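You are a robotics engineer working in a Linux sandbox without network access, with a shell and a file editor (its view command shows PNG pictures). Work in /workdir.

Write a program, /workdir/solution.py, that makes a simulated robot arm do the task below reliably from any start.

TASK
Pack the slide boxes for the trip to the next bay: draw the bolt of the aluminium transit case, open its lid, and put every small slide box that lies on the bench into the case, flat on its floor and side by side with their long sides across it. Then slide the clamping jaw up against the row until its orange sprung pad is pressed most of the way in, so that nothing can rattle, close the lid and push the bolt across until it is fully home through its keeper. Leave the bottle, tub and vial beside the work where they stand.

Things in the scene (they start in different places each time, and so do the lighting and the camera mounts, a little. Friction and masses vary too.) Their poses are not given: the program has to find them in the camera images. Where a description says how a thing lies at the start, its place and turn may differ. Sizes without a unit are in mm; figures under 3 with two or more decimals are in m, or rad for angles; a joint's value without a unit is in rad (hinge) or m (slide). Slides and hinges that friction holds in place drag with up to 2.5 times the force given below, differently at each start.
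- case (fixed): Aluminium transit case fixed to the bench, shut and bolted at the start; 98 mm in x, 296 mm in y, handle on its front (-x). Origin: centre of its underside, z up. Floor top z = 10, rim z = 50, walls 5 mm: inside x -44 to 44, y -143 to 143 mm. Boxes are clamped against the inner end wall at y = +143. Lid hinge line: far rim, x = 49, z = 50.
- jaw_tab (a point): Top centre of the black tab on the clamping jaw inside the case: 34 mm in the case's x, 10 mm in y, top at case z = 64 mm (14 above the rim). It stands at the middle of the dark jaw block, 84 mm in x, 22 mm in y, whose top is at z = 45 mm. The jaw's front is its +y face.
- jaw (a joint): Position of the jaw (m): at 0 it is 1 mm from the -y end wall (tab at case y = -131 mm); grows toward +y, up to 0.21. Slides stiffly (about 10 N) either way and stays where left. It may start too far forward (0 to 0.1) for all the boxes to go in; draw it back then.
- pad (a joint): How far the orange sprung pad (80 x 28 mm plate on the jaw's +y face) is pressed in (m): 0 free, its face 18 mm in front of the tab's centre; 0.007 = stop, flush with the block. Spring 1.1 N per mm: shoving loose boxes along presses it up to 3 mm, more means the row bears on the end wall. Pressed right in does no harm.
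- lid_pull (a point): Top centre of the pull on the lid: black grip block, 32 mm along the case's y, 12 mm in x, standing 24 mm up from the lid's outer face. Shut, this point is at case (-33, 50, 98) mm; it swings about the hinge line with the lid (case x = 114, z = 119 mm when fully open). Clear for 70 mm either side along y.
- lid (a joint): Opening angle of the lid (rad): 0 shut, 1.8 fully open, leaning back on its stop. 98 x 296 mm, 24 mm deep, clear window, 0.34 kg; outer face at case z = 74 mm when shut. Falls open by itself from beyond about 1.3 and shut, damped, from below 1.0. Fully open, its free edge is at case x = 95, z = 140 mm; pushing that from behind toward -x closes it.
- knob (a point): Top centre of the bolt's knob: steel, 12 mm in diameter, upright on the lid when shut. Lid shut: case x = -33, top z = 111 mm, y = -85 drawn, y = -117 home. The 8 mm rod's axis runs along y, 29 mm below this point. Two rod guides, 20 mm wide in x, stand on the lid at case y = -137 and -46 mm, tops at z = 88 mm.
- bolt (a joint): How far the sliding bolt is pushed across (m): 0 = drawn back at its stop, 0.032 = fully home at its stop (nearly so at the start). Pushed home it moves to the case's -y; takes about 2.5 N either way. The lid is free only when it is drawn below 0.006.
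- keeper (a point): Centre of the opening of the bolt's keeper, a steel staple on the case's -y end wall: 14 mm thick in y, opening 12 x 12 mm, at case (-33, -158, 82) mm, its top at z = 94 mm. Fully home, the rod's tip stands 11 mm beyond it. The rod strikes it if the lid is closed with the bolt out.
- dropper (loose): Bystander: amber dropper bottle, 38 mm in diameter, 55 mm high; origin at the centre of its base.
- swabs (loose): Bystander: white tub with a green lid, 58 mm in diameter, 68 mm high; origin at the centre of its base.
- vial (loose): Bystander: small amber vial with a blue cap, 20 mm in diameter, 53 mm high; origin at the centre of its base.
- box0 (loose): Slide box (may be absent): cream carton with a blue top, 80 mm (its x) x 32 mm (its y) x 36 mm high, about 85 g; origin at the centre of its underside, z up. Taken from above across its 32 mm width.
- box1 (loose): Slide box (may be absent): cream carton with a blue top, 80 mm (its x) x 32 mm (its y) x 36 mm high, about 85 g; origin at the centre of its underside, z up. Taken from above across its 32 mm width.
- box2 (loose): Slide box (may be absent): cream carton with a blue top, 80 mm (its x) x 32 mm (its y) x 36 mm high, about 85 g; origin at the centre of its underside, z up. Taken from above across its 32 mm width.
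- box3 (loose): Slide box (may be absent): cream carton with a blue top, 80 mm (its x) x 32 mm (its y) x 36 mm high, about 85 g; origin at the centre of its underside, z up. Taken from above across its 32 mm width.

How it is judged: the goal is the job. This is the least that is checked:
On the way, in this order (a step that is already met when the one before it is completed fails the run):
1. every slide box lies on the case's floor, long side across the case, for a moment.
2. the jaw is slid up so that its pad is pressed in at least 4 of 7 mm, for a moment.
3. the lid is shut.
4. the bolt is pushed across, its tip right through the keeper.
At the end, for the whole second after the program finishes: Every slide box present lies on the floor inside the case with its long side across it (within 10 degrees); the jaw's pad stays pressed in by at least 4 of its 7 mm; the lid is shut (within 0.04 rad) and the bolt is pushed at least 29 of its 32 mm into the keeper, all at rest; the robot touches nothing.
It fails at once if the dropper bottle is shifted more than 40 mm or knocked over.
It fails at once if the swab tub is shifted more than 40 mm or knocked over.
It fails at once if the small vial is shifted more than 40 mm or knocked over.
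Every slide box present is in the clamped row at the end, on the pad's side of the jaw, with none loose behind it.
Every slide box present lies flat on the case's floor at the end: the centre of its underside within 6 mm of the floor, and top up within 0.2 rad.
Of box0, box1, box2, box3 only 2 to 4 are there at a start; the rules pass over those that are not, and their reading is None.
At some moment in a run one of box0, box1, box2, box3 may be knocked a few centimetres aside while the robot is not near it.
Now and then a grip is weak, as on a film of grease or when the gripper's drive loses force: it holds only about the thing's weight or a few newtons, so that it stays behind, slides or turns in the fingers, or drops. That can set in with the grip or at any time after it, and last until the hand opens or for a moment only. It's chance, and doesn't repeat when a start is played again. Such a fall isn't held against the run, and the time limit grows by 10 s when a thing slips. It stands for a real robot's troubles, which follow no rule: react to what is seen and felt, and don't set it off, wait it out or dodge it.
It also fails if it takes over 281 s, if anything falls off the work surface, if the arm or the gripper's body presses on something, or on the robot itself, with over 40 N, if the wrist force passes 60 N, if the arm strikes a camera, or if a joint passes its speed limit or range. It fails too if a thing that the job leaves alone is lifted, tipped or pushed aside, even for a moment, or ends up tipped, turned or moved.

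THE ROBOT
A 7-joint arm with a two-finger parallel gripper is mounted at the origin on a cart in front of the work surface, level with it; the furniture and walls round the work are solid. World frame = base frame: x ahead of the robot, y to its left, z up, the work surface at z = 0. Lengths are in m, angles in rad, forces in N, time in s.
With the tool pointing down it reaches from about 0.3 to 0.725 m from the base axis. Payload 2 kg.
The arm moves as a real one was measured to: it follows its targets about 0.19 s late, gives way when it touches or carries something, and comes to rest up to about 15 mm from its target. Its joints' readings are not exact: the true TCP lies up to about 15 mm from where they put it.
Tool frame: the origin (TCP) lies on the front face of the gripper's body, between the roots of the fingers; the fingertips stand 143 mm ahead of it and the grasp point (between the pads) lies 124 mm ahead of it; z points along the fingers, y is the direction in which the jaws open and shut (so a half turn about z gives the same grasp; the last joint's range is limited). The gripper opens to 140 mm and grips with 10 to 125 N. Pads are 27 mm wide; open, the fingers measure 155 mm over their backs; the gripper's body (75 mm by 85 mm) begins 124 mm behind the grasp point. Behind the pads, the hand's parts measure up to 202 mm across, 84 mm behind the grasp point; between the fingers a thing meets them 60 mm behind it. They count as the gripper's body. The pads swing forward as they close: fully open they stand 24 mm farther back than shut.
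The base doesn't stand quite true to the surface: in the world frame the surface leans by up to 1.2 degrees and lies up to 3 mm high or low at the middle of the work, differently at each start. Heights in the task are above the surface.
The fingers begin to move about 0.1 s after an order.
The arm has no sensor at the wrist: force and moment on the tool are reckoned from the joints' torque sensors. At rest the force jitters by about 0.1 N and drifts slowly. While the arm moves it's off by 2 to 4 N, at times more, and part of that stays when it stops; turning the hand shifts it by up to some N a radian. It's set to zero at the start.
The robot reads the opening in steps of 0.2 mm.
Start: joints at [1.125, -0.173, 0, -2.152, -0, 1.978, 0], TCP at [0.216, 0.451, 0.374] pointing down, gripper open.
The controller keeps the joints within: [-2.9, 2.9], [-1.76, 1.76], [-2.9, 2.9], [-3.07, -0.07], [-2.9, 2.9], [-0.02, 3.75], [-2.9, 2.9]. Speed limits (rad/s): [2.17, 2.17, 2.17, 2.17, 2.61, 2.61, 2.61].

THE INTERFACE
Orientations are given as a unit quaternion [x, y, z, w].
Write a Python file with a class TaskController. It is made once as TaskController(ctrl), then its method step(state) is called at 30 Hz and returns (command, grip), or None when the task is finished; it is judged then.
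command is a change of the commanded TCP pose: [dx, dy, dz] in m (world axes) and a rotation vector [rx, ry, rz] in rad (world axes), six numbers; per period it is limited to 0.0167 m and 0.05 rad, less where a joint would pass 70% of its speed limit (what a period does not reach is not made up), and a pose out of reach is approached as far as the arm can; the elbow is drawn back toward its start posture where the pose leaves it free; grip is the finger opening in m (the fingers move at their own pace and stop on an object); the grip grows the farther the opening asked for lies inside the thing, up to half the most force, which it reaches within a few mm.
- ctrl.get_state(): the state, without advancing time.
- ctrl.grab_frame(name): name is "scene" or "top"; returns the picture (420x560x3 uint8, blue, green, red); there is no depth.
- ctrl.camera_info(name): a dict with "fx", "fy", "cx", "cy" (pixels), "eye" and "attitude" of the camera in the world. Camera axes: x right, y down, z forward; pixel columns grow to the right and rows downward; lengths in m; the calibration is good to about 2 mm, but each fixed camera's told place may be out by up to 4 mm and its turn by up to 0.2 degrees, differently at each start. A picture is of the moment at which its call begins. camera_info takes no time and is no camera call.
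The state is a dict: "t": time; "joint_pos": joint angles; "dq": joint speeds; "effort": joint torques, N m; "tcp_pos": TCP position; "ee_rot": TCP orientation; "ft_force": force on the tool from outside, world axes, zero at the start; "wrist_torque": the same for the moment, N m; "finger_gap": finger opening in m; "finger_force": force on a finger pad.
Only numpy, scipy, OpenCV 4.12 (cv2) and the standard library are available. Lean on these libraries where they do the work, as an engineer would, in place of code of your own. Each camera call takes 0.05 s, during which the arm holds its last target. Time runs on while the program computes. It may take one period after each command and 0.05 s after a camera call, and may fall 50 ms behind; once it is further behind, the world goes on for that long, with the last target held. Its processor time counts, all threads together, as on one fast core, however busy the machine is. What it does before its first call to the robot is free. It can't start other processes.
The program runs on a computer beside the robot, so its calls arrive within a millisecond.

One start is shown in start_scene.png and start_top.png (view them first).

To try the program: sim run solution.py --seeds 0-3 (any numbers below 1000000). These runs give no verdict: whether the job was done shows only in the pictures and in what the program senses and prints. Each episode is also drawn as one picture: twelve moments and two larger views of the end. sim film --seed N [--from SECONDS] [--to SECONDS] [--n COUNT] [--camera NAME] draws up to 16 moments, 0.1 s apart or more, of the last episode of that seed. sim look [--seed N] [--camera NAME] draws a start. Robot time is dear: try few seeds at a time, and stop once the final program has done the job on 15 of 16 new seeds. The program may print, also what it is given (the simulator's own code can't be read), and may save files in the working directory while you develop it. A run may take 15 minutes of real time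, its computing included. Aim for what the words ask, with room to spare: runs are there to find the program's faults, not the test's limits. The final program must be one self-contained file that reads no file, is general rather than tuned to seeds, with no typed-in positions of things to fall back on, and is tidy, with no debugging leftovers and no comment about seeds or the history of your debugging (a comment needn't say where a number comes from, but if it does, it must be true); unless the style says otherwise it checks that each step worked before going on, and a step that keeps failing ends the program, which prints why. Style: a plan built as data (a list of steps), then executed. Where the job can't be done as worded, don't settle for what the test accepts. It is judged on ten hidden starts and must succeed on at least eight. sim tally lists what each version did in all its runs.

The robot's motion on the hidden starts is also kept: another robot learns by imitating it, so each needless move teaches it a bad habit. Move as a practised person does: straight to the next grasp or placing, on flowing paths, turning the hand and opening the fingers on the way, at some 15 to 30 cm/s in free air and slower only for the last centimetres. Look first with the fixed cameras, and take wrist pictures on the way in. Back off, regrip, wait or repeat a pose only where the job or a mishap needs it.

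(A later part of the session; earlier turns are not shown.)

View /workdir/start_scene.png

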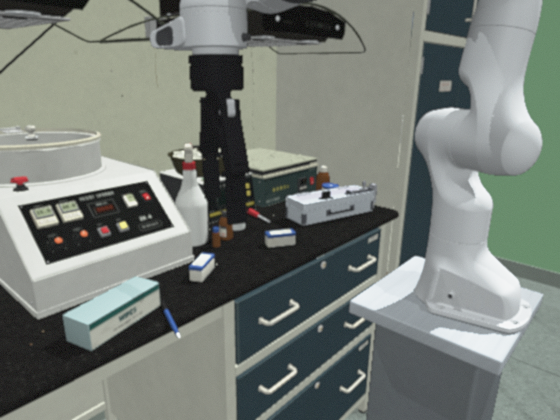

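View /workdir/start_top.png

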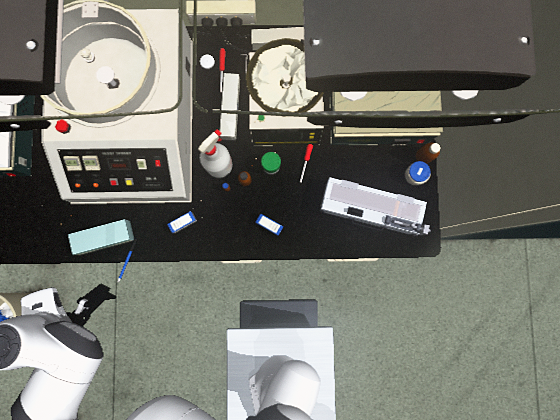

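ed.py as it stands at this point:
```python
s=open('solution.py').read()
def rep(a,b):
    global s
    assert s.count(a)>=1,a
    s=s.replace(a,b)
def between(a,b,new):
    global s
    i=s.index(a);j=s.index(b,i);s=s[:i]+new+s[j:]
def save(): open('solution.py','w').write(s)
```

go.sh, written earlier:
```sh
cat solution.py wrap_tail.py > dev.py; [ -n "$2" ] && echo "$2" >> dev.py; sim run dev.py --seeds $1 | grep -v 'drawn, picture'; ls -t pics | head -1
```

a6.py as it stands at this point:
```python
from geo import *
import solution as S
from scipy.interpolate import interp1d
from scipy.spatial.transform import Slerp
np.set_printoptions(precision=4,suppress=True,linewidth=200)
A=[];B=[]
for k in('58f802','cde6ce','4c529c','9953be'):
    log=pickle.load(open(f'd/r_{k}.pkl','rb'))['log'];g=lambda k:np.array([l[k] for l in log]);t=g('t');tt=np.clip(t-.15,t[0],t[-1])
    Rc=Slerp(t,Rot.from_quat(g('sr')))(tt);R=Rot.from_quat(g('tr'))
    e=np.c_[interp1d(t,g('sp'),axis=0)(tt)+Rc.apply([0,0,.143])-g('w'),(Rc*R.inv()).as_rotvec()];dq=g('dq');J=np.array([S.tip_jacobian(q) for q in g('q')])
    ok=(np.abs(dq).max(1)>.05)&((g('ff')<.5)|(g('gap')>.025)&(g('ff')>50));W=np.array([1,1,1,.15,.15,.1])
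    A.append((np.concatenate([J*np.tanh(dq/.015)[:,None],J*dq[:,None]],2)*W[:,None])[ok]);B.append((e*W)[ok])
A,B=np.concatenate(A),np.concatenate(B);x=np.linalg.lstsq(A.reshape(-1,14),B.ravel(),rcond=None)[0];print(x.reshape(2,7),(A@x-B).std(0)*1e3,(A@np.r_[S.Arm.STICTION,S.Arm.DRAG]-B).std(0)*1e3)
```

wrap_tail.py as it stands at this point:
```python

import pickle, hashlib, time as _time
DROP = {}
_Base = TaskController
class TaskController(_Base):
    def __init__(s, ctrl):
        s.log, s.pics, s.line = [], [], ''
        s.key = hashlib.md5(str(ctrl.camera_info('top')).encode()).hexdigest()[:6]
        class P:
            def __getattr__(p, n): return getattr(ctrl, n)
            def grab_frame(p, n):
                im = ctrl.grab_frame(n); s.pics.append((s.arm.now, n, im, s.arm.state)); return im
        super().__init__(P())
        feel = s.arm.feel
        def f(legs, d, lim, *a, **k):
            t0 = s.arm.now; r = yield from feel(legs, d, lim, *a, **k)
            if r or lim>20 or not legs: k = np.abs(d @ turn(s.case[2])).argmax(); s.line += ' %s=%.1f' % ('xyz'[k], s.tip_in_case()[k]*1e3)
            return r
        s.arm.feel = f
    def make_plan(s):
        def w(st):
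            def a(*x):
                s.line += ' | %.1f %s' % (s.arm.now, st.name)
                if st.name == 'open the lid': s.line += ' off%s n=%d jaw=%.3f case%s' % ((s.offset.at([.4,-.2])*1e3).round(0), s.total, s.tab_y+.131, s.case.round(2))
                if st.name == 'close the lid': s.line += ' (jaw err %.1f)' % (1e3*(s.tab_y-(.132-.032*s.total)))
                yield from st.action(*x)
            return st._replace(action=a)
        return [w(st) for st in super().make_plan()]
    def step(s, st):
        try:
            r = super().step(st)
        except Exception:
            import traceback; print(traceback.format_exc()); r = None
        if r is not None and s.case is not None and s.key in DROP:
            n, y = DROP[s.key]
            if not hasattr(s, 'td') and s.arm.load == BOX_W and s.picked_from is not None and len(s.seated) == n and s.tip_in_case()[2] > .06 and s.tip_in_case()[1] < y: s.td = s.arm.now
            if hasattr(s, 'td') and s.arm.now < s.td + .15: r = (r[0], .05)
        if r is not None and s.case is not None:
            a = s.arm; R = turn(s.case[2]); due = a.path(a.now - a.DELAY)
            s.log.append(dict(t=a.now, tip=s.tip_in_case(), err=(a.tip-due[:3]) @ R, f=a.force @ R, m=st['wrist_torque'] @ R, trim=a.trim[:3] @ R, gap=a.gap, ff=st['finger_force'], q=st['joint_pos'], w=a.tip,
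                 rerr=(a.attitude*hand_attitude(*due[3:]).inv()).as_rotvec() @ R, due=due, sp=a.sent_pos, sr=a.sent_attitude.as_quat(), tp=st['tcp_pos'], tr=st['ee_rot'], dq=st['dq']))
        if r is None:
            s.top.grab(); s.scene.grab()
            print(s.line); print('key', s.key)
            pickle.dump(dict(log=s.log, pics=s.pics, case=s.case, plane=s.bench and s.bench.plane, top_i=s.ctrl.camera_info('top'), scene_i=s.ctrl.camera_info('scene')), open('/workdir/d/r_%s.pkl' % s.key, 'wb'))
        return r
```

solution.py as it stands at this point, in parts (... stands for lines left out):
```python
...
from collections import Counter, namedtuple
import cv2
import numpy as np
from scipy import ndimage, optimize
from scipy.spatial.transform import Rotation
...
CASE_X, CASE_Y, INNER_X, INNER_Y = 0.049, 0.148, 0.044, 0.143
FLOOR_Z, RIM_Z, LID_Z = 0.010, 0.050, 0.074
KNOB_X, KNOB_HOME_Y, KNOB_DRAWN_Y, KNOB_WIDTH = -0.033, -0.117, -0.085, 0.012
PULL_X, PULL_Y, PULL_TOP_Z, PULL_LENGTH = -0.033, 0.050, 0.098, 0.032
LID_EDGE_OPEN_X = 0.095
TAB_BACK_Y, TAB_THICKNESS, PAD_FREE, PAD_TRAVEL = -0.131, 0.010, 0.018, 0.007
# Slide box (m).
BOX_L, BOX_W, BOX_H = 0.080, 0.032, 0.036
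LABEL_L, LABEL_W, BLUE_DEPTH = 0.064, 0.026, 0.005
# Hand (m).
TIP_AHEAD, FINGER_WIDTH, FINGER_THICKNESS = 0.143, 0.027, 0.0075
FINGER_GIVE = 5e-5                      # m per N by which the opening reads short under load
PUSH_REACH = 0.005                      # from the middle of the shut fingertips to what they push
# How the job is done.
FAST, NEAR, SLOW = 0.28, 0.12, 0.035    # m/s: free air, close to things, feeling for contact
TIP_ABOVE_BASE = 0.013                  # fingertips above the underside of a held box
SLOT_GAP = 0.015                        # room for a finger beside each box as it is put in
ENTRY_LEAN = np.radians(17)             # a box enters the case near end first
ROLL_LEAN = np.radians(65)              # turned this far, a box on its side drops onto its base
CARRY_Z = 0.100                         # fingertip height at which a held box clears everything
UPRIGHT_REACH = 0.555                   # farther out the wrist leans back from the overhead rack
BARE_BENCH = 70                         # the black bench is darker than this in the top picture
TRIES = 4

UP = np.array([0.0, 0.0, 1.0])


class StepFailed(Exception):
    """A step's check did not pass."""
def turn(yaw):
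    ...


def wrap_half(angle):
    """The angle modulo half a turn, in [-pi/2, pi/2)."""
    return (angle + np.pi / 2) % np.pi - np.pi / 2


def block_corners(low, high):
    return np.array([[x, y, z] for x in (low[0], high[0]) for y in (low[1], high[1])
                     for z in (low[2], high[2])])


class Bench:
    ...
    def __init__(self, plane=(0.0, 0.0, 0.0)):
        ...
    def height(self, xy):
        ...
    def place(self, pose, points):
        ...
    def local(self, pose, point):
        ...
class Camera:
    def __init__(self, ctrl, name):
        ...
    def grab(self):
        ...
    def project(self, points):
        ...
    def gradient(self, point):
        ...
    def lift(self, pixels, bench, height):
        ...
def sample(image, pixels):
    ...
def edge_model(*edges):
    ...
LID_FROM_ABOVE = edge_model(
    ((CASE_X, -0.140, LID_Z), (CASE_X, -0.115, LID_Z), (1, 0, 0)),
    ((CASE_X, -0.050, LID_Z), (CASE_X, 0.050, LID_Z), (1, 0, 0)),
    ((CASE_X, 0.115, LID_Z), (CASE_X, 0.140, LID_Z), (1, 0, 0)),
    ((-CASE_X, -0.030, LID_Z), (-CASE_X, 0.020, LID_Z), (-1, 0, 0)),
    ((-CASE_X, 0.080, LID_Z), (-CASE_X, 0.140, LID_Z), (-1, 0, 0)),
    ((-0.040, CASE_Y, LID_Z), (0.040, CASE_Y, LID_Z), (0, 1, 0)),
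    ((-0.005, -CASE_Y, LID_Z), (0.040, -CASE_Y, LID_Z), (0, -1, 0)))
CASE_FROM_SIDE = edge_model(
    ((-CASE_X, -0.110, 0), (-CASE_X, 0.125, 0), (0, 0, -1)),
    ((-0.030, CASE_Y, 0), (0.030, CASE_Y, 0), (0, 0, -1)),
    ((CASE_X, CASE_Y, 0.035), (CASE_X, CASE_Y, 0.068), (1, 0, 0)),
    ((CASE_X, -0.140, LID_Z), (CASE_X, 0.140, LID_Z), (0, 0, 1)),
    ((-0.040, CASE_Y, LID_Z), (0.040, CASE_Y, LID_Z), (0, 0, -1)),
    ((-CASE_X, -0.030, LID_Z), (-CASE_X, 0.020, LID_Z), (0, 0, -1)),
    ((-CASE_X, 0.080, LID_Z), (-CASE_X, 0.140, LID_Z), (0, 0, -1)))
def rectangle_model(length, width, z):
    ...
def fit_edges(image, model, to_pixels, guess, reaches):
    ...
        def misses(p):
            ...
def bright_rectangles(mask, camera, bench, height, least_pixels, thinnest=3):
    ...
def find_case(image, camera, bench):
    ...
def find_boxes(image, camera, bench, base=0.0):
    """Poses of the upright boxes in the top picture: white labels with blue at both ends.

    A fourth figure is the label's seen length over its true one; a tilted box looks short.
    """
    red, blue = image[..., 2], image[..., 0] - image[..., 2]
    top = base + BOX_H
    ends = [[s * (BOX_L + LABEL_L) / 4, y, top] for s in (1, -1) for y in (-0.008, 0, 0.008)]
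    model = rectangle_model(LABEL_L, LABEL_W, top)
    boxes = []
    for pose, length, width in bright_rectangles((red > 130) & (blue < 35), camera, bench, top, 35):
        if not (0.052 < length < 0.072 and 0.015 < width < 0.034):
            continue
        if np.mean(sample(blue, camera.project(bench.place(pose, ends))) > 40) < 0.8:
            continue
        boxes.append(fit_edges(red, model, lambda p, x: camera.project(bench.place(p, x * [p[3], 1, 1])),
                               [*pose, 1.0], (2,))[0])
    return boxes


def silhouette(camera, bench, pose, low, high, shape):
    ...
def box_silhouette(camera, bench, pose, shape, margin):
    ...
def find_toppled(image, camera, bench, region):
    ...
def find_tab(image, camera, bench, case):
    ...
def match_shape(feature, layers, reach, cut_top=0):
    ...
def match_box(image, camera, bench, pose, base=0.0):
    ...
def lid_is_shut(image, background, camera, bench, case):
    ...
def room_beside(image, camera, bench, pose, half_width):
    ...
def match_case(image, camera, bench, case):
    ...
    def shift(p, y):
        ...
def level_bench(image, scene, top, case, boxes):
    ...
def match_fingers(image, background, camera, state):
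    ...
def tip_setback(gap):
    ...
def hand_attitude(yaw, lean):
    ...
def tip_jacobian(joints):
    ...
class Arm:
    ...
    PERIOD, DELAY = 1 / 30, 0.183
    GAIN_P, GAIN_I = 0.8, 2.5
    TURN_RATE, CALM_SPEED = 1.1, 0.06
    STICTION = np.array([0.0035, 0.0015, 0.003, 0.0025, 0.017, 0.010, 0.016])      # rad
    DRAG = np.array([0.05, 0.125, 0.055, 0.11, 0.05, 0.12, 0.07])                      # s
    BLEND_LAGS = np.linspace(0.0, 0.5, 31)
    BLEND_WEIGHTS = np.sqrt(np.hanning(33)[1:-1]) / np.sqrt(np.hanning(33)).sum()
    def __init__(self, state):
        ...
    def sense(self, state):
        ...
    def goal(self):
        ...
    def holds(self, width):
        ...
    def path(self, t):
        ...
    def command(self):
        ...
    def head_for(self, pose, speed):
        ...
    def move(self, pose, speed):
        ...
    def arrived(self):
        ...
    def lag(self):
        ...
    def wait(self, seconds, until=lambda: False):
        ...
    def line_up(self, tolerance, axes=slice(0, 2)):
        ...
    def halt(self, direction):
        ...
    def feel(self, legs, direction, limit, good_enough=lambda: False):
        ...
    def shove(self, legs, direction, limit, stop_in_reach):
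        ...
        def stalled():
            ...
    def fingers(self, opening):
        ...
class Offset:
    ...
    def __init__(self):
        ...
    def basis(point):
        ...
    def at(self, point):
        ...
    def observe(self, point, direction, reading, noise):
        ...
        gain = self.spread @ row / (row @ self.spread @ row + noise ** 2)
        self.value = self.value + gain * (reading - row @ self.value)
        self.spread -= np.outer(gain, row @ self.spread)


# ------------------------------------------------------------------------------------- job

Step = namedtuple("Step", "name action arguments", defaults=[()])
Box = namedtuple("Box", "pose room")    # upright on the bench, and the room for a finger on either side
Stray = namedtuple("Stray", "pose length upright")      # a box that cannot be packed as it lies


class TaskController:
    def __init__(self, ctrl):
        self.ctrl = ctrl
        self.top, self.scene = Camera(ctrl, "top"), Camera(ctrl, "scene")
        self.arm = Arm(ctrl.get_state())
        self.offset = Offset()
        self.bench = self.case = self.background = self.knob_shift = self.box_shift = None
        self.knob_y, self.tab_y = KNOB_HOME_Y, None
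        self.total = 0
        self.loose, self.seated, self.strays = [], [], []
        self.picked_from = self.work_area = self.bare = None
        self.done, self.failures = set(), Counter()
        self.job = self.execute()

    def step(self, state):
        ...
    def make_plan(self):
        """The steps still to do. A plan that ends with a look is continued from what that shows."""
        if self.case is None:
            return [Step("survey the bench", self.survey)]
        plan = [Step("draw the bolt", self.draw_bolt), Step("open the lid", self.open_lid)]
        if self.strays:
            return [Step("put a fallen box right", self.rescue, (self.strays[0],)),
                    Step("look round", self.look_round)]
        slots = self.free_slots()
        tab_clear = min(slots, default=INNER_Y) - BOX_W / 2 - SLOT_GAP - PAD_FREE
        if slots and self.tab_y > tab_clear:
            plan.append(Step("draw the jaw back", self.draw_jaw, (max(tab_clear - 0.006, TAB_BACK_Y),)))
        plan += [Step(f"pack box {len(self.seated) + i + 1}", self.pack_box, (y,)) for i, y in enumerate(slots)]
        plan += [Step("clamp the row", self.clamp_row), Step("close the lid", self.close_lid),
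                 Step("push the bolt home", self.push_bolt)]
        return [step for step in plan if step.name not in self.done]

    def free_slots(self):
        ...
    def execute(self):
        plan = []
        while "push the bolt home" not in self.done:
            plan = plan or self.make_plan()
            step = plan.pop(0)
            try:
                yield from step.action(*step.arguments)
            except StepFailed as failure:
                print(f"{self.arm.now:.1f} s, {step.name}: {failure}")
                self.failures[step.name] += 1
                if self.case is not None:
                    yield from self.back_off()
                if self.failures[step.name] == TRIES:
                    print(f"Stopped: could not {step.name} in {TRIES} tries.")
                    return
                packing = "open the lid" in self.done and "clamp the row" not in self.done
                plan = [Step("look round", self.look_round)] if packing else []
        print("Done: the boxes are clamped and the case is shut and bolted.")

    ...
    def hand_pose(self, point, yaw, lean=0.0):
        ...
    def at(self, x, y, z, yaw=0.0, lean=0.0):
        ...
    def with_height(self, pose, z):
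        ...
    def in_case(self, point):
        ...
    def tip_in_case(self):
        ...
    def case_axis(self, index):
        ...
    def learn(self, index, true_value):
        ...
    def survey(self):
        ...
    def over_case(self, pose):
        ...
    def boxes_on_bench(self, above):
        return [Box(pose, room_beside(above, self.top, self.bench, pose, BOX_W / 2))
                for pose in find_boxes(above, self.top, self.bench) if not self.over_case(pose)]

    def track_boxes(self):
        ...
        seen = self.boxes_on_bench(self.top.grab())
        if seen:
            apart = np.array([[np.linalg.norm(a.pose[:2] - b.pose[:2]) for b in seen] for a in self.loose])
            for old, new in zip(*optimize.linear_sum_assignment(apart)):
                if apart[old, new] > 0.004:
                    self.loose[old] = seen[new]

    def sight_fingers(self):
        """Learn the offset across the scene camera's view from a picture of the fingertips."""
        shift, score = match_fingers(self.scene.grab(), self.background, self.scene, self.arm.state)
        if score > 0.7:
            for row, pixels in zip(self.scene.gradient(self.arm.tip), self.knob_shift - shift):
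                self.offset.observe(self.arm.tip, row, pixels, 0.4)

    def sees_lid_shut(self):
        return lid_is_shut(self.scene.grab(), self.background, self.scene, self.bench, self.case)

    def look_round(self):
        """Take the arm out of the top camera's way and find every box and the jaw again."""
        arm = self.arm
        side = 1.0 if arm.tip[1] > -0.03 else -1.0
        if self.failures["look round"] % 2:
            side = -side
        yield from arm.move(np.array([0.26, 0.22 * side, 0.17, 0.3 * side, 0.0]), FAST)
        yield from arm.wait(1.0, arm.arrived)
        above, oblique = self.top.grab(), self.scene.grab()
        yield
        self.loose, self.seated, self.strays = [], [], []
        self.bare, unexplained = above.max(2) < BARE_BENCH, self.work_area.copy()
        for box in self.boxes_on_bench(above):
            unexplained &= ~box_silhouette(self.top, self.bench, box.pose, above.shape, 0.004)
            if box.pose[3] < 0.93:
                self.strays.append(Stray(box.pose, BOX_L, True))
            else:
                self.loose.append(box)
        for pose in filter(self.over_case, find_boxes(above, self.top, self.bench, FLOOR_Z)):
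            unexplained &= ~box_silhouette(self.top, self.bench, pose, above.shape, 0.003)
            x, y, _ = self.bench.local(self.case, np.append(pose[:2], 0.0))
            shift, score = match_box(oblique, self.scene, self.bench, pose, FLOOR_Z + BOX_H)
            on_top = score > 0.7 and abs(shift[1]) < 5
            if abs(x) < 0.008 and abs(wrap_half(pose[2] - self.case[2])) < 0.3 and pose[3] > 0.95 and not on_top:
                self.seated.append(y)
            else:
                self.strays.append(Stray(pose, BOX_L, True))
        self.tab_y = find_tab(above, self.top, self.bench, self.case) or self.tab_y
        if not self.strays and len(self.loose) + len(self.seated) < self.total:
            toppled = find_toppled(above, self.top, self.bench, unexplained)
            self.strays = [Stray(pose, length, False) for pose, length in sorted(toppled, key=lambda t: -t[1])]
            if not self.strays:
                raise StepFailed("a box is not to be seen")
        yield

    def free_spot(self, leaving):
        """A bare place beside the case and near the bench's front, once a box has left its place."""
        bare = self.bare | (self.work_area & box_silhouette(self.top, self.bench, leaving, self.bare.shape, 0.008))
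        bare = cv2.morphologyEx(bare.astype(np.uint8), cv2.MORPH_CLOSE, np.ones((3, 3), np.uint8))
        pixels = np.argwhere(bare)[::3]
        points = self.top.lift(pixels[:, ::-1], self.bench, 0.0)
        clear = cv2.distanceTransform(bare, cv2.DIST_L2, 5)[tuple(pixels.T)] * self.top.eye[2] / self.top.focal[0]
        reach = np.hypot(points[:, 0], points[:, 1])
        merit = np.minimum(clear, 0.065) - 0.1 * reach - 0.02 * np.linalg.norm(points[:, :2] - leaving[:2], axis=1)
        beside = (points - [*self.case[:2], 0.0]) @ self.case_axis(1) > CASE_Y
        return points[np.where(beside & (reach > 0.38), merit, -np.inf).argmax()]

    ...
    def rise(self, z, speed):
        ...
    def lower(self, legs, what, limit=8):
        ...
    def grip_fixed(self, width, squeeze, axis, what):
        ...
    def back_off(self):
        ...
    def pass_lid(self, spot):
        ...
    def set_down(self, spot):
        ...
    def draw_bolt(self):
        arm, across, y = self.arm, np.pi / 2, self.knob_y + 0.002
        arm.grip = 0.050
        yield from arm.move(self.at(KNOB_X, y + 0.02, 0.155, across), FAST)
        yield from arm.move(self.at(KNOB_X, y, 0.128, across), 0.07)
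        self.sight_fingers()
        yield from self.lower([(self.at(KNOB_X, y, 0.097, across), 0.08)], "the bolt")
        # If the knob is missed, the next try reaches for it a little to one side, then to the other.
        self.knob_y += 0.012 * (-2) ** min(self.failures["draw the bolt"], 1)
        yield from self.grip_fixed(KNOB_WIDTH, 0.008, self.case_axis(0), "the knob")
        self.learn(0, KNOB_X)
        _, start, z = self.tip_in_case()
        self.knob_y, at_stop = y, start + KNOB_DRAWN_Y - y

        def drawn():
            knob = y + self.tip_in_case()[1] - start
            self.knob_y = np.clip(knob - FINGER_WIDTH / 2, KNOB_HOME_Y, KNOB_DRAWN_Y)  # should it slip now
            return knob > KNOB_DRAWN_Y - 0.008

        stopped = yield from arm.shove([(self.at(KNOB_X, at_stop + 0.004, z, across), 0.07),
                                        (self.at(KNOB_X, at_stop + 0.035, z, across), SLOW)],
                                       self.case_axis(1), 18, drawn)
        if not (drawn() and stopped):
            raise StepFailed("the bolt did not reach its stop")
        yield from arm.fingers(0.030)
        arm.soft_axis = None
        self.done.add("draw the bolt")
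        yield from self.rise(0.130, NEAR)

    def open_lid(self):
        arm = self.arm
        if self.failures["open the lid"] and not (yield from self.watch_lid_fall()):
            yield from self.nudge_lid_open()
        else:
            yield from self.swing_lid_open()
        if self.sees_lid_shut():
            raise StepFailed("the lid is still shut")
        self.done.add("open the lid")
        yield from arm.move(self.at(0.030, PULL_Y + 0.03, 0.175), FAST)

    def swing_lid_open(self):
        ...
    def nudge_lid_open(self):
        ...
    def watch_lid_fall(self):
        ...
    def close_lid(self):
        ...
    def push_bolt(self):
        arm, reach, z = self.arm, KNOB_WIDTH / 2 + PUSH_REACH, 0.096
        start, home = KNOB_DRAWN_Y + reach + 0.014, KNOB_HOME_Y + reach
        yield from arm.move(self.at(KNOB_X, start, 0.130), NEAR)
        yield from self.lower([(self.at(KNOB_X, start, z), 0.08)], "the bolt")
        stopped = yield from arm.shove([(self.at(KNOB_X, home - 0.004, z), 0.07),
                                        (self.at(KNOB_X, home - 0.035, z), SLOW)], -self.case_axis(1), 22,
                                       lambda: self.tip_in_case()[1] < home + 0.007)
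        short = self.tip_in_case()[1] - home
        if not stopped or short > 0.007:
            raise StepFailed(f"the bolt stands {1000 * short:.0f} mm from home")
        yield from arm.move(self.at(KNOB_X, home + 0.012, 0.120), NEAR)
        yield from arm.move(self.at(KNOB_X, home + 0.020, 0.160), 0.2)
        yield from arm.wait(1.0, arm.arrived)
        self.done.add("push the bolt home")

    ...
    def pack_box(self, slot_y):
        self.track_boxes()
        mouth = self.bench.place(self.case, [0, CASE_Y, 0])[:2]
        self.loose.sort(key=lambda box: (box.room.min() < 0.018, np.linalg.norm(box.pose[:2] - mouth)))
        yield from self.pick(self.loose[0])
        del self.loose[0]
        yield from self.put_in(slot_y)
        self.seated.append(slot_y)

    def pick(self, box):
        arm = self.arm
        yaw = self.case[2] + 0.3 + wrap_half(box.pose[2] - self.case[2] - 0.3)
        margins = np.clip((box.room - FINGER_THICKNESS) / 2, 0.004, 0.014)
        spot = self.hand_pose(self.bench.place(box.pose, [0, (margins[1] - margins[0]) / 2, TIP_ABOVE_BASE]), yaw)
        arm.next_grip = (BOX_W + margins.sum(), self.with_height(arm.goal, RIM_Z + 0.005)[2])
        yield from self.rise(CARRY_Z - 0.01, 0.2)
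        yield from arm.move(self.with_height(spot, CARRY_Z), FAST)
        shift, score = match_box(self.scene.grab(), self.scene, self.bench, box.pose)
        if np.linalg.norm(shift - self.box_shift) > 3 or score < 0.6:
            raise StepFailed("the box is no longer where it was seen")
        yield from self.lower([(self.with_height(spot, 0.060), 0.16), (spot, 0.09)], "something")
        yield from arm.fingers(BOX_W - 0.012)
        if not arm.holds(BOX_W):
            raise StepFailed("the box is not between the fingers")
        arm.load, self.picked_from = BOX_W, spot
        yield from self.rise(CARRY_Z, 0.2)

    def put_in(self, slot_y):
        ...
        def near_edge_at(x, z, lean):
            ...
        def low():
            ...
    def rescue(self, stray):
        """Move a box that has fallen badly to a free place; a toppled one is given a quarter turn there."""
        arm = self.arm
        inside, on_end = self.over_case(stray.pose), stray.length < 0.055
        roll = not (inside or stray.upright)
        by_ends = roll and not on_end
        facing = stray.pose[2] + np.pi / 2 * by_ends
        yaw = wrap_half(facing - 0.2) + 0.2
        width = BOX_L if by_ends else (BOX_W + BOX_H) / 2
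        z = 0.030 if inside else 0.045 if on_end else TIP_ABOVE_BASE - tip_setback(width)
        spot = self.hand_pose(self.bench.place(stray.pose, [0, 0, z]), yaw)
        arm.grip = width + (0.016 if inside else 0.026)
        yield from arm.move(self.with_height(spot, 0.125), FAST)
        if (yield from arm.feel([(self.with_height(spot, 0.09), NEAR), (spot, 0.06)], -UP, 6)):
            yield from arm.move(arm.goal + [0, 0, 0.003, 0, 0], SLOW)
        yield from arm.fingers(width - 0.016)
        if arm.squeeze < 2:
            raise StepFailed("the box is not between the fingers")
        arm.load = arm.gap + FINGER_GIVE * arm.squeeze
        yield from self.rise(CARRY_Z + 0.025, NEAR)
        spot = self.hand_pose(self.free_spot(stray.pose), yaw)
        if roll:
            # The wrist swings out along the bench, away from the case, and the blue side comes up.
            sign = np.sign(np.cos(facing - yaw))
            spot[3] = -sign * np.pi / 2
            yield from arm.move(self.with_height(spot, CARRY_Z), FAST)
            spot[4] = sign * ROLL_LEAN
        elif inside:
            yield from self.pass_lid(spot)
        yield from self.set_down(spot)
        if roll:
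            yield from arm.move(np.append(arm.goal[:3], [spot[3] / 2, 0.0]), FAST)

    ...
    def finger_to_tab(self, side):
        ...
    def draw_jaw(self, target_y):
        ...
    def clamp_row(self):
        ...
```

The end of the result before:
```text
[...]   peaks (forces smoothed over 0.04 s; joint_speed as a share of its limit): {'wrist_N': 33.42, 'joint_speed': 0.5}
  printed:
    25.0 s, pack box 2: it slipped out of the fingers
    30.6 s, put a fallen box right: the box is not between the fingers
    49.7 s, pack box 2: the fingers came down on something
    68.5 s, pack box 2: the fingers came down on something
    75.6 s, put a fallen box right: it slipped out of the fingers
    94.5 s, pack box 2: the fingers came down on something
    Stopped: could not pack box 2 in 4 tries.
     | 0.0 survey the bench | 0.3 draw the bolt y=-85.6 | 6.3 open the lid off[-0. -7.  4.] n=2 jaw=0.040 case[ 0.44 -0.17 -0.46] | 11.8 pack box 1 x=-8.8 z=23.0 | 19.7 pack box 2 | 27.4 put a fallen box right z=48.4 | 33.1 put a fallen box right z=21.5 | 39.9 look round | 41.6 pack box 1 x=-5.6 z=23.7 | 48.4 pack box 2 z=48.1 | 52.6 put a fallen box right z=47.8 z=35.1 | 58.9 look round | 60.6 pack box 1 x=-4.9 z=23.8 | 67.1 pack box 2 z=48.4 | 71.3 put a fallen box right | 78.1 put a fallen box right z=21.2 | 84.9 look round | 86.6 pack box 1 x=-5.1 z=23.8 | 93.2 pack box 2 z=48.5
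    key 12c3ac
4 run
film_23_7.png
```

```bash
cd /workdir; cat > pv2.py <<'E'
import pickle,sys,cv2,numpy as np
rows=[]
for a in sys.argv[1:]:
    k,t0=a.split(':');d=pickle.load(open(f'd/r_{k}.pkl','rb'));P=[p for p in d['pics'] if p[0]>=float(t0)]
    i=next(i for i in range(len(P)-1) if P[i][1]=='top' and P[i+1][1]=='scene' and P[i][0]==P[i+1][0])
    z=np.hstack([cv2.resize(im,None,fx=3,fy=3,interpolation=cv2.INTER_CUBIC) for im in(P[i][2][150:280,210:410],P[i+1][2][160:290,230:340])]);cv2.putText(z,'%s %.1f'%(k,P[i][0]),(5,20),0,.7,(0,255,255),2);rows.append(z)
if len(rows)%2: rows.append(rows[0]*0)
cv2.imwrite('d/a.png',np.vstack([np.hstack(rows[i:i+2]) for i in range(0,len(rows),2)]))
E
python3 pv2.py cf5dee:24 cf5dee:33 cf5dee:77 1aad40:24 ff175e:16 12c3ac:25 12c3ac:40 12c3ac:50; mkdir -p keep; cp d/r_cf5dee.pkl d/r_12c3ac.pkl d/r_1aad40.pkl d/r_ff175e.pkl keep/
```

View /workdir/d/a.png

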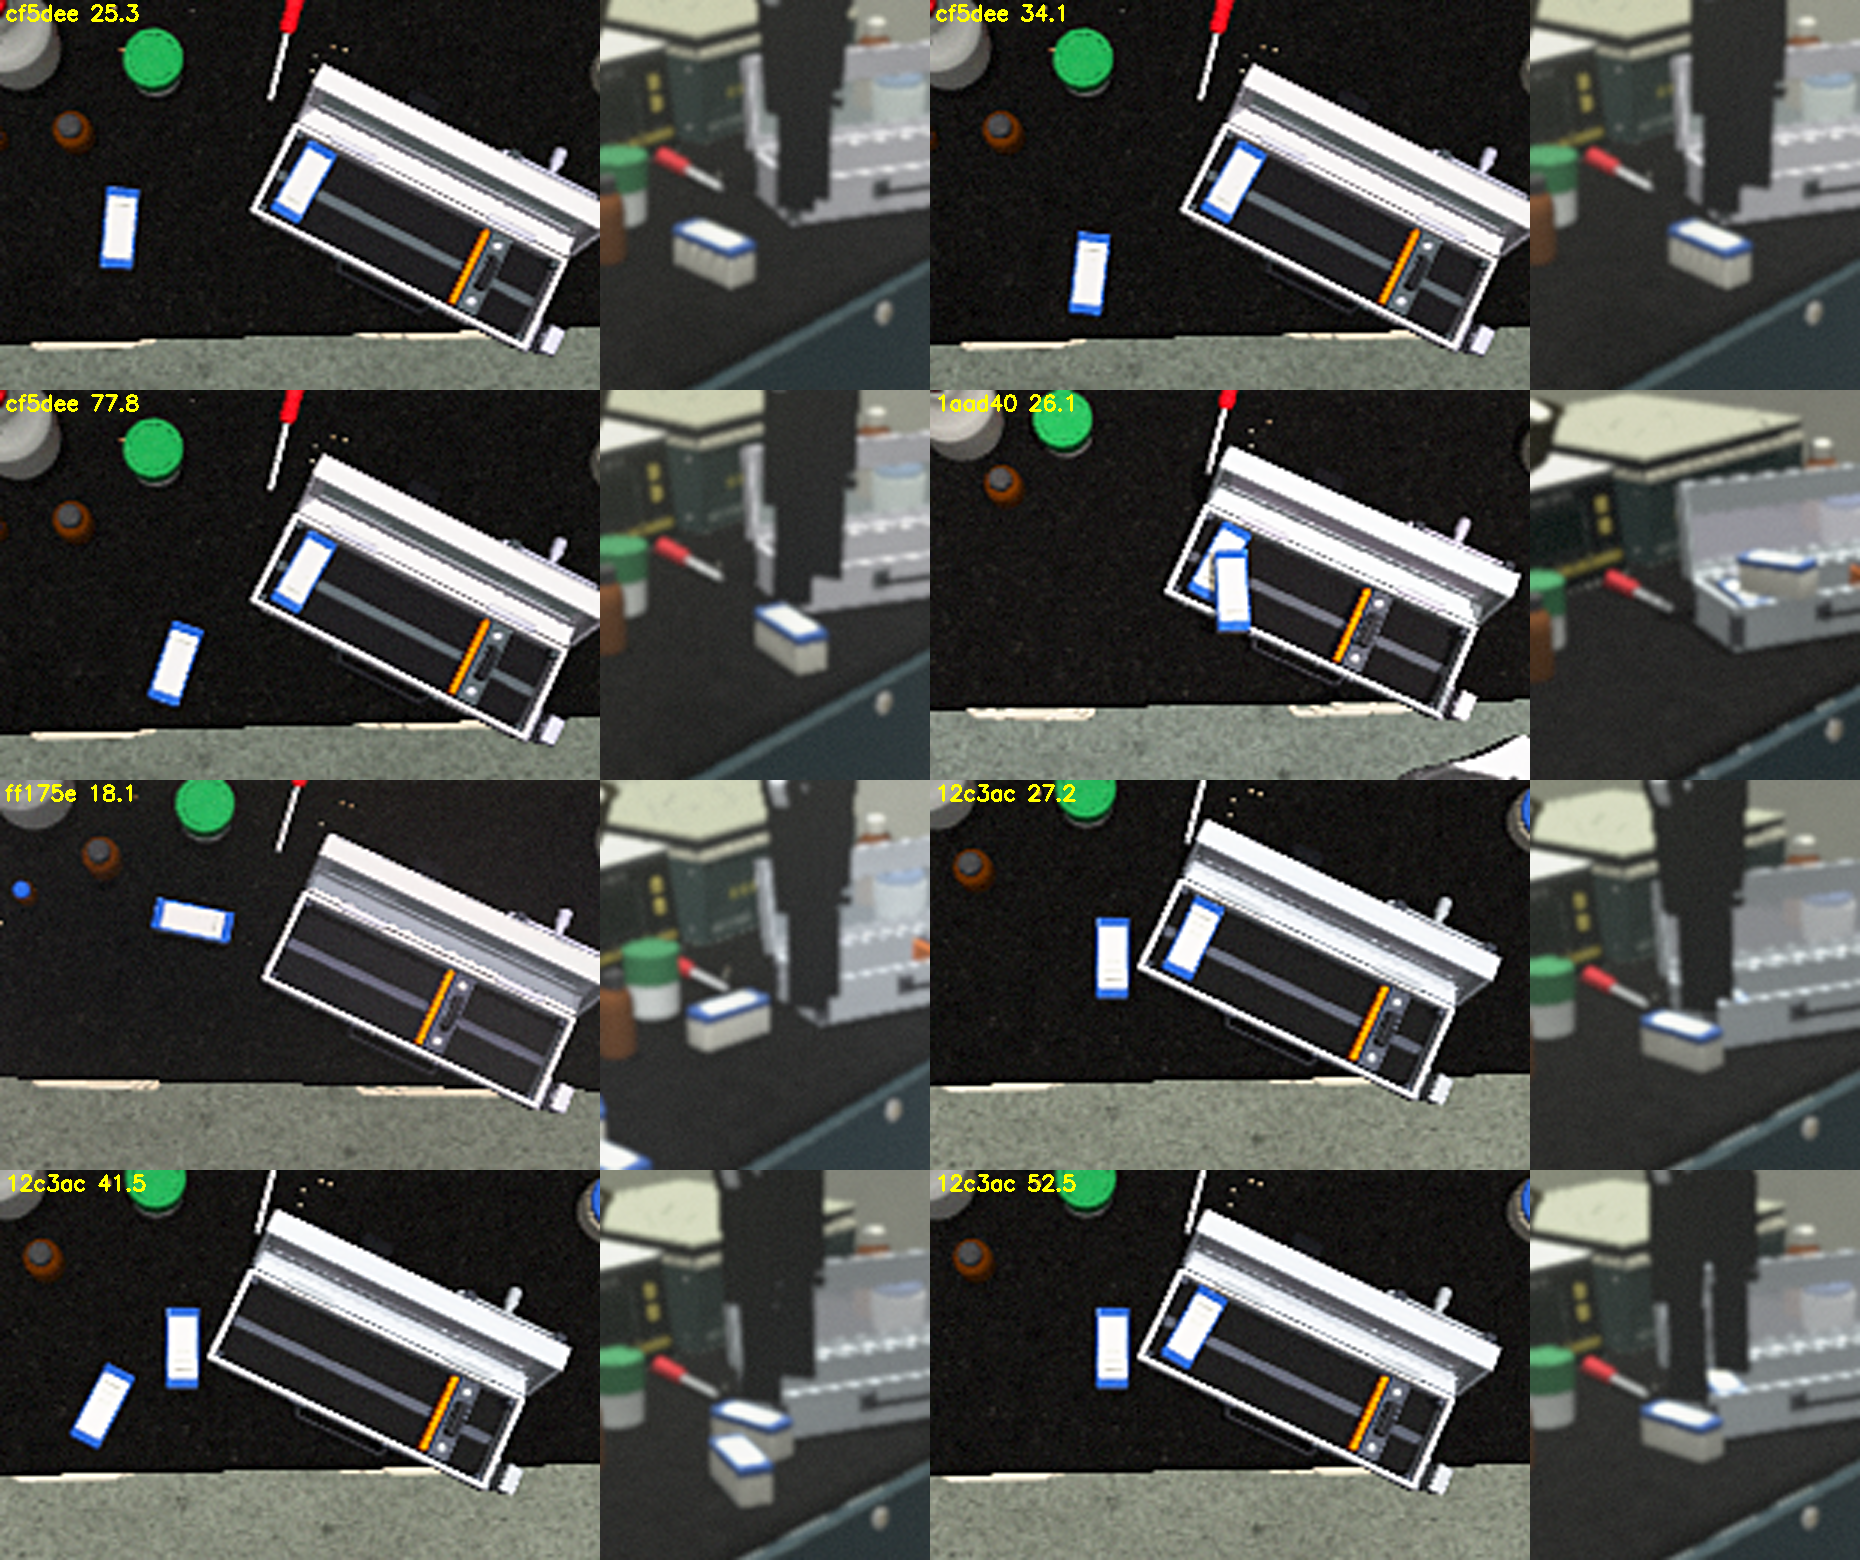

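```bash
cd /workdir; cat > t2.py <<'E'
import pickle,glob,numpy as np,solution as S
np.set_printoptions(precision=2,suppress=True,linewidth=200)
class C:
    def __init__(s,d): s.d=d
    def camera_info(s,n): return s.d[n+'_i']
for f in glob.glob('d/r_*.pkl'):
    d=pickle.load(open(f,'rb'));T=S.Camera(C(d),'top');B=S.Bench(d['plane'])
    v=[p[3] for t,n,im,st in d['pics'] if n=='top' for p in S.find_boxes(im.astype(np.float32),T,B)];print(f,np.unique(np.round(v,2)))
    im=d['pics'][0][2].astype(np.float32);print('    room',[S.room_beside(im,T,B,p,.016)*1e3 for p in S.find_boxes(im,T,B)])
E
python3 t2.py
```

```text
d/r_ff175e.pkl [0.93 0.94 0.95 0.97]
    room [array([40., 40.]), array([40., 34.]), array([40., 40.])]
d/r_cde6ce.pkl [0.94 0.95]
    room [array([40., 40.]), array([40., 40.])]
d/r_9953be.pkl [0.94 0.95]
    room [array([40., 40.]), array([40., 40.])]
d/r_cf5dee.pkl [0.88 0.91 0.92 0.93 0.94 0.95 0.96]
    room [array([40., 40.]), array([40., 40.])]
d/r_58f802.pkl [0.93 0.95]
    room [array([40., 40.]), array([40., 40.]), array([40., 40.])]
d/r_4c529c.pkl [0.93 0.94 0.95 0.96]
    room [array([40., 24.]), array([40., 40.]), array([40., 40.]), array([40., 40.])]
d/r_12c3ac.pkl [0.93 0.94 0.95 0.96 0.98]
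    room [array([40., 40.]), array([40., 40.])]
d/r_1aad40.pkl [0.91 0.93 0.94 0.95 1.  ]
    room [array([40., 26.]), array([40., 40.])]
```

```bash
cd /workdir; python3 - <<'E'
from ed import *
rep("0.064, 0.026, 0.005","0.060, 0.026, 0.005")
rep("    ends = [[s * (BOX_L + LABEL_L) / 4, y, top] for s in (1, -1) for y in (-0.008, 0, 0.008)]\n","")
rep('''        if not (0.052 < length < 0.072 and 0.015 < width < 0.034):
            continue
''','''        if not (0.042 < length < 0.072 and 0.015 < width < 0.034):
            continue
        ends = [[s * (length / 2 + 0.005), y, top] for s in (1, -1) for y in (-0.008, 0, 0.008)]
''')
rep("[*pose, 1.0], (2,))","[*pose, length / LABEL_L], (2,))")
rep('''"name action arguments", defaults=[()])''','''"name action arguments tries", defaults=[(), 4])''')
rep("\nTRIES = 4","\nFINGER_ROOM = 0.018                     # the least gap beside a box that a finger is put into")
rep('''(self.strays[0],)),
                    Step("look round", self.look_round)]''','''(self.strays[0],), 6), look]''')
rep('''        plan = [Step("draw the bolt", self.draw_bolt), Step("open the lid", self.open_lid)]
        if self.strays:
            return [Step("put a fallen box right", self.rescue, (self.strays[0],), 6), look]
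''','''        if self.in_doubt:
            return [Step("find all the boxes", self.look_round, (), 12)]
        if self.strays:
            return [Step("put a stray box right", self.rescue, (self.strays[0],), 6)]
        plan = [Step("draw the bolt", self.draw_bolt), Step("open the lid", self.open_lid)]
''')
rep('''"""The steps still to do. A plan that ends with a look is continued from what that shows."""''','''"""The steps still to do, as far as they follow from what has been seen."""''')
between("            step = plan.pop(0)",'        print("Done','''            step = plan.pop(0)
            if self.tries[step.name] == step.tries:
                print(f"Stopped: could not {step.name} in {step.tries} tries ({reason}).")
                yield from self.arm.wait(1.5, self.arm.arrived)
                return
            self.tries[step.name] += 1
            try:
                yield from step.action(*step.arguments)
            except StepFailed as failure:
                plan, reason = [], failure
                print(f"{self.arm.now:.1f} s, {step.name}: {reason}")
                self.in_doubt = "open the lid" in self.done and "clamp the row" not in self.done
                if self.case is not None:
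                    yield from self.back_off()
''')
rep("        plan = []\n        while","        plan, reason = [], \"it had no effect\"\n        while")
rep("self.done, self.failures = set(), Counter()","self.done, self.tries, self.in_doubt = set(), Counter(), False")
rep('''0.012 * (-2) ** min(self.failures["draw the bolt"], 1)''','''0.012 if self.tries["draw the bolt"] % 2 else -0.024''')
rep('''if self.failures["open the lid"] and''','''if self.tries["open the lid"] > 1 and''')
between("        side = 1.0 if arm.tip","        yield from arm.wait(1.0, arm.arrived)","        yield from arm.move(LOOKOUT, FAST)\n")
rep("out of the top camera's way","out of the cameras' way")
rep("\nBARE_BENCH =","\nLOOKOUT = np.array([0.26, -0.22, 0.17, -0.5, 0.0])      # a hand pose that hides nothing on the bench\nBARE_BENCH =")
rep('''            if box.pose[3] < 0.93:
                self.strays.append(Stray(box.pose, BOX_L, True))
            else:
                self.loose.append(box)
''','''            if self.stands_at(box.pose, oblique):
                self.loose.append(box)
            else:
                self.strays.append(Stray(box.pose, BOX_L, True))
        if self.loose and all(box.room.min() < FINGER_ROOM for box in self.loose):
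            self.strays.append(Stray(self.loose[0].pose, BOX_L, True))
''')
rep("pose[3] > 0.95","pose[3] > 0.9")
rep('''                raise StepFailed("a box is not to be seen")
''','''                raise StepFailed("a box is not to be seen")
        self.in_doubt = False
''')
rep('''    def look_round(self):''','''    def stands_at(self, pose, oblique):
        """Whether the scene picture shows a box standing on the bench in this pose."""
        shift, score = match_box(oblique, self.scene, self.bench, pose)
        return score > 0.6 and np.linalg.norm(shift - self.box_shift) < 3

    def look_round(self):''')
between("        shift, score = match_box(self.scene.grab()",'            raise StepFailed("the box is no longer',"        if not self.stands_at(box.pose, self.scene.grab()):\n")
between("        if seen:\n","    def sight_fingers",'''        if not seen:
            return
        apart = np.array([[np.linalg.norm(a.pose[:2] - b.pose[:2]) for b in seen] for a in self.loose])
        pairs = list(zip(*optimize.linear_sum_assignment(apart)))
        knocked = any(apart[pair] > 0.004 for pair in pairs)
        for old, new in pairs:
            room = seen[new].room if knocked else np.maximum(seen[new].room, self.loose[old].room)
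            self.loose[old] = Box(seen[new].pose, room)

''')
rep('''(box.room.min() < 0.018, np.linalg.norm(box.pose[:2] - mouth)))
''','''(box.room.min() < FINGER_ROOM, np.linalg.norm(box.pose[:2] - mouth)))
        if self.loose[0].room.min() < FINGER_ROOM:
            raise StepFailed("there is no room for the fingers beside the box")
''')
# boxes keep yaw within a quarter turn of CASE-side grip so that room and hand agree
rep('''        return [Box(pose, room_beside(above, self.top, self.bench, pose, BOX_W / 2))
                for pose in find_boxes(above, self.top, self.bench) if not self.over_case(pose)]''',
'''        poses = [np.array([x, y, grip_yaw(yaw)]) for x, y, yaw, _ in find_boxes(above, self.top, self.bench)]
        return [Box(pose, room_beside(above, self.top, self.bench, pose, BOX_W / 2))
                for pose in poses if not self.over_case(pose)]''')
rep("        yaw = self.case[2] + 0.3 + wrap_half(box.pose[2] - self.case[2] - 0.3)\n","")
rep("TIP_ABOVE_BASE]), yaw)\n        arm.next_grip","TIP_ABOVE_BASE]),\n                              box.pose[2])\n        arm.next_grip")
rep('''def block_corners''','''def grip_yaw(yaw):
    """Of the two hand turns that give the same grip, the one nearer to the case's and easy on the wrist."""
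    return wrap_half(yaw + 0.15) - 0.15


def block_corners''')
rep("self.bare, unexplained = above.max(2) < BARE_BENCH, self.work_area.copy()","self.last_look, unexplained = above, self.work_area.copy()")
rep("self.work_area = self.bare = None","self.work_area = self.last_look = None")
rep("        bare = self.bare | (self.work_area & box_silhouette(self.top, self.bench, leaving, self.bare.shape, 0.008))\n",
"        bare = self.last_look.max(2) < BARE_BENCH\n        if not self.over_case(leaving):\n            bare |= box_silhouette(self.top, self.bench, leaving, bare.shape, 0.004)\n")
between("        by_ends = roll and not on_end","        width = BOX_L if",'''        room_across, room_at_ends = (
            room_beside(self.last_look, self.top, self.bench, stray.pose[:3] + [0, 0, angle], size / 2).min()
            for angle, size in ((0.0, BOX_W), (np.pi / 2, BOX_L)))
        by_ends = not (inside or on_end) and (roll or room_across < min(FINGER_ROOM + 0.006, room_at_ends))
        facing = stray.pose[2] + np.pi / 2 * by_ends
        yaw = grip_yaw(facing)
''')
rep('''        yield from self.set_down(spot)
        if roll:''','''        yield from self.set_down(spot)
        self.in_doubt = True
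        if roll:''')
save()
s=open('wrap_tail.py').read()
s=s.replace("n, y = DROP[s.key]","n, y, tilt = DROP[s.key]").replace("if not hasattr(s, 'td') and s.arm","if not tilt and not hasattr(s, 'td') and s.arm")
s=s.replace("    def step(s, st):",'''    def put_in(s, y):
        if s.key in DROP and DROP[s.key][2] and not hasattr(s, 'td') and len(s.seated) == DROP[s.key][0]:
            a = s.arm; s.td = -9; spot = s.picked_from; mode = DROP[s.key][2]
            if mode == 'side':
                yield from s.set_down(spot)
                a.grip = .11; p = spot.copy(); p[3] = grip_yaw(p[3] + np.pi/2)
                yield from a.move(s.with_height(p, .1), FAST); yield from a.move(s.with_height(p, .006), .1); yield from a.wait(.8); yield from a.fingers(.06)
                spot = p
            yield from s.rise(.12, .2)
            p = np.array([.42, .12, 0, -np.pi/2, 0]); yield from a.move(s.with_height(p, .12), FAST); p[4] = 1.2
            yield from a.move(s.with_height(p, .05), FAST); yield from a.wait(.8); yield from a.fingers(a.gap + .03)
            yield from s.rise(.13, .2); p[4] = 0; yield from a.move(s.with_height(p, .13), FAST); raise StepFailed('injected')
        yield from super().put_in(y)
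    def step(s, st):''')
open('wrap_tail.py','w').write(s)
E
sh go.sh 4,7,3 "DROP={'cf5dee':(1,0,'side'),'12c3ac':(1,.24,0),'9953be':(1,0,'end')}"
```

```text
seed 4: ran (73.2 s, 0.23 s of it while the program computed)
  peaks (forces smoothed over 0.04 s; joint_speed as a share of its limit): {'wrist_N': 30.24, 'joint_speed': 0.53}
  printed:
    34.7 s, pack box 2: injected
    Done: the boxes are clamped and the case is shut and bolted.
     | 0.0 survey the bench | 0.3 draw the bolt y=-79.5 | 6.5 open the lid off[  7. -10.  -2.] n=2 jaw=0.051 case[ 0.44 -0.2  -0.5 ] | 11.8 pack box 1 x=-5.4 z=21.9 | 19.2 pack box 2 z=99.7 | 35.0 find all the boxes | 37.4 put a stray box right z=23.0 | 50.4 find all the boxes | 52.6 pack box 2 x=-4.9 z=21.3 | 60.0 clamp the row y=58.8 | 65.0 close the lid (jaw err 0.8) | 68.1 push the bolt home y=-104.3
    key cf5dee
seed 7: ran (57.56 s, 0.23 s of it while the program computed)
  peaks (forces smoothed over 0.04 s; joint_speed as a share of its limit): {'wrist_N': 31.4, 'joint_speed': 0.5}
  printed:
    24.7 s, pack box 2: it slipped out of the fingers
    Done: the boxes are clamped and the case is shut and bolted.
     | 0.0 survey the bench | 0.3 draw the bolt y=-85.6 | 6.3 open the lid off[-0. -7.  4.] n=2 jaw=0.040 case[ 0.44 -0.17 -0.46] | 11.8 pack box 1 x=-7.2 z=29.5 | 19.3 pack box 2 | 25.2 find all the boxes | 27.2 put a stray box right z=7.5 | 35.0 find all the boxes | 37.3 pack box 2 x=-7.3 z=23.8 | 44.4 clamp the row y=59.5 | 49.4 close the lid (jaw err 1.5) | 52.5 push the bolt home y=-106.7
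    key 12c3ac
seed 3: ran (99.61 s, 0.31 s of it while the program computed)
  peaks (forces smoothed over 0.04 s; joint_speed as a share of its limit): {'wrist_N': 30.22, 'joint_speed': 0.53}
  printed:
    32.4 s, pack box 2: injected
    Done: the boxes are clamped and the case is shut and bolted.
     | 0.0 survey the bench | 0.3 draw the bolt | 6.5 open the lid off[ 1. -3. -4.] n=2 jaw=0.033 case[ 0.43 -0.22 -0.37] | 11.9 pack box 1 x=-10.0 z=21.7 | 20.0 pack box 2 | 32.7 find all the boxes | 35.1 put a stray box right z=35.7 | 46.8 find all the boxes | 49.0 put a stray box right z=23.4 | 62.4 find all the boxes | 64.4 put a stray box right z=28.4 | 76.6 find all the boxes | 78.7 pack box 2 x=-6.5 z=21.9 | 86.0 clamp the row y=59.1 | 91.1 close the lid (jaw err 1.1) | 94.5 push the bolt home y=-106.7
    key 9953be
3 run
film_26_7.png
```

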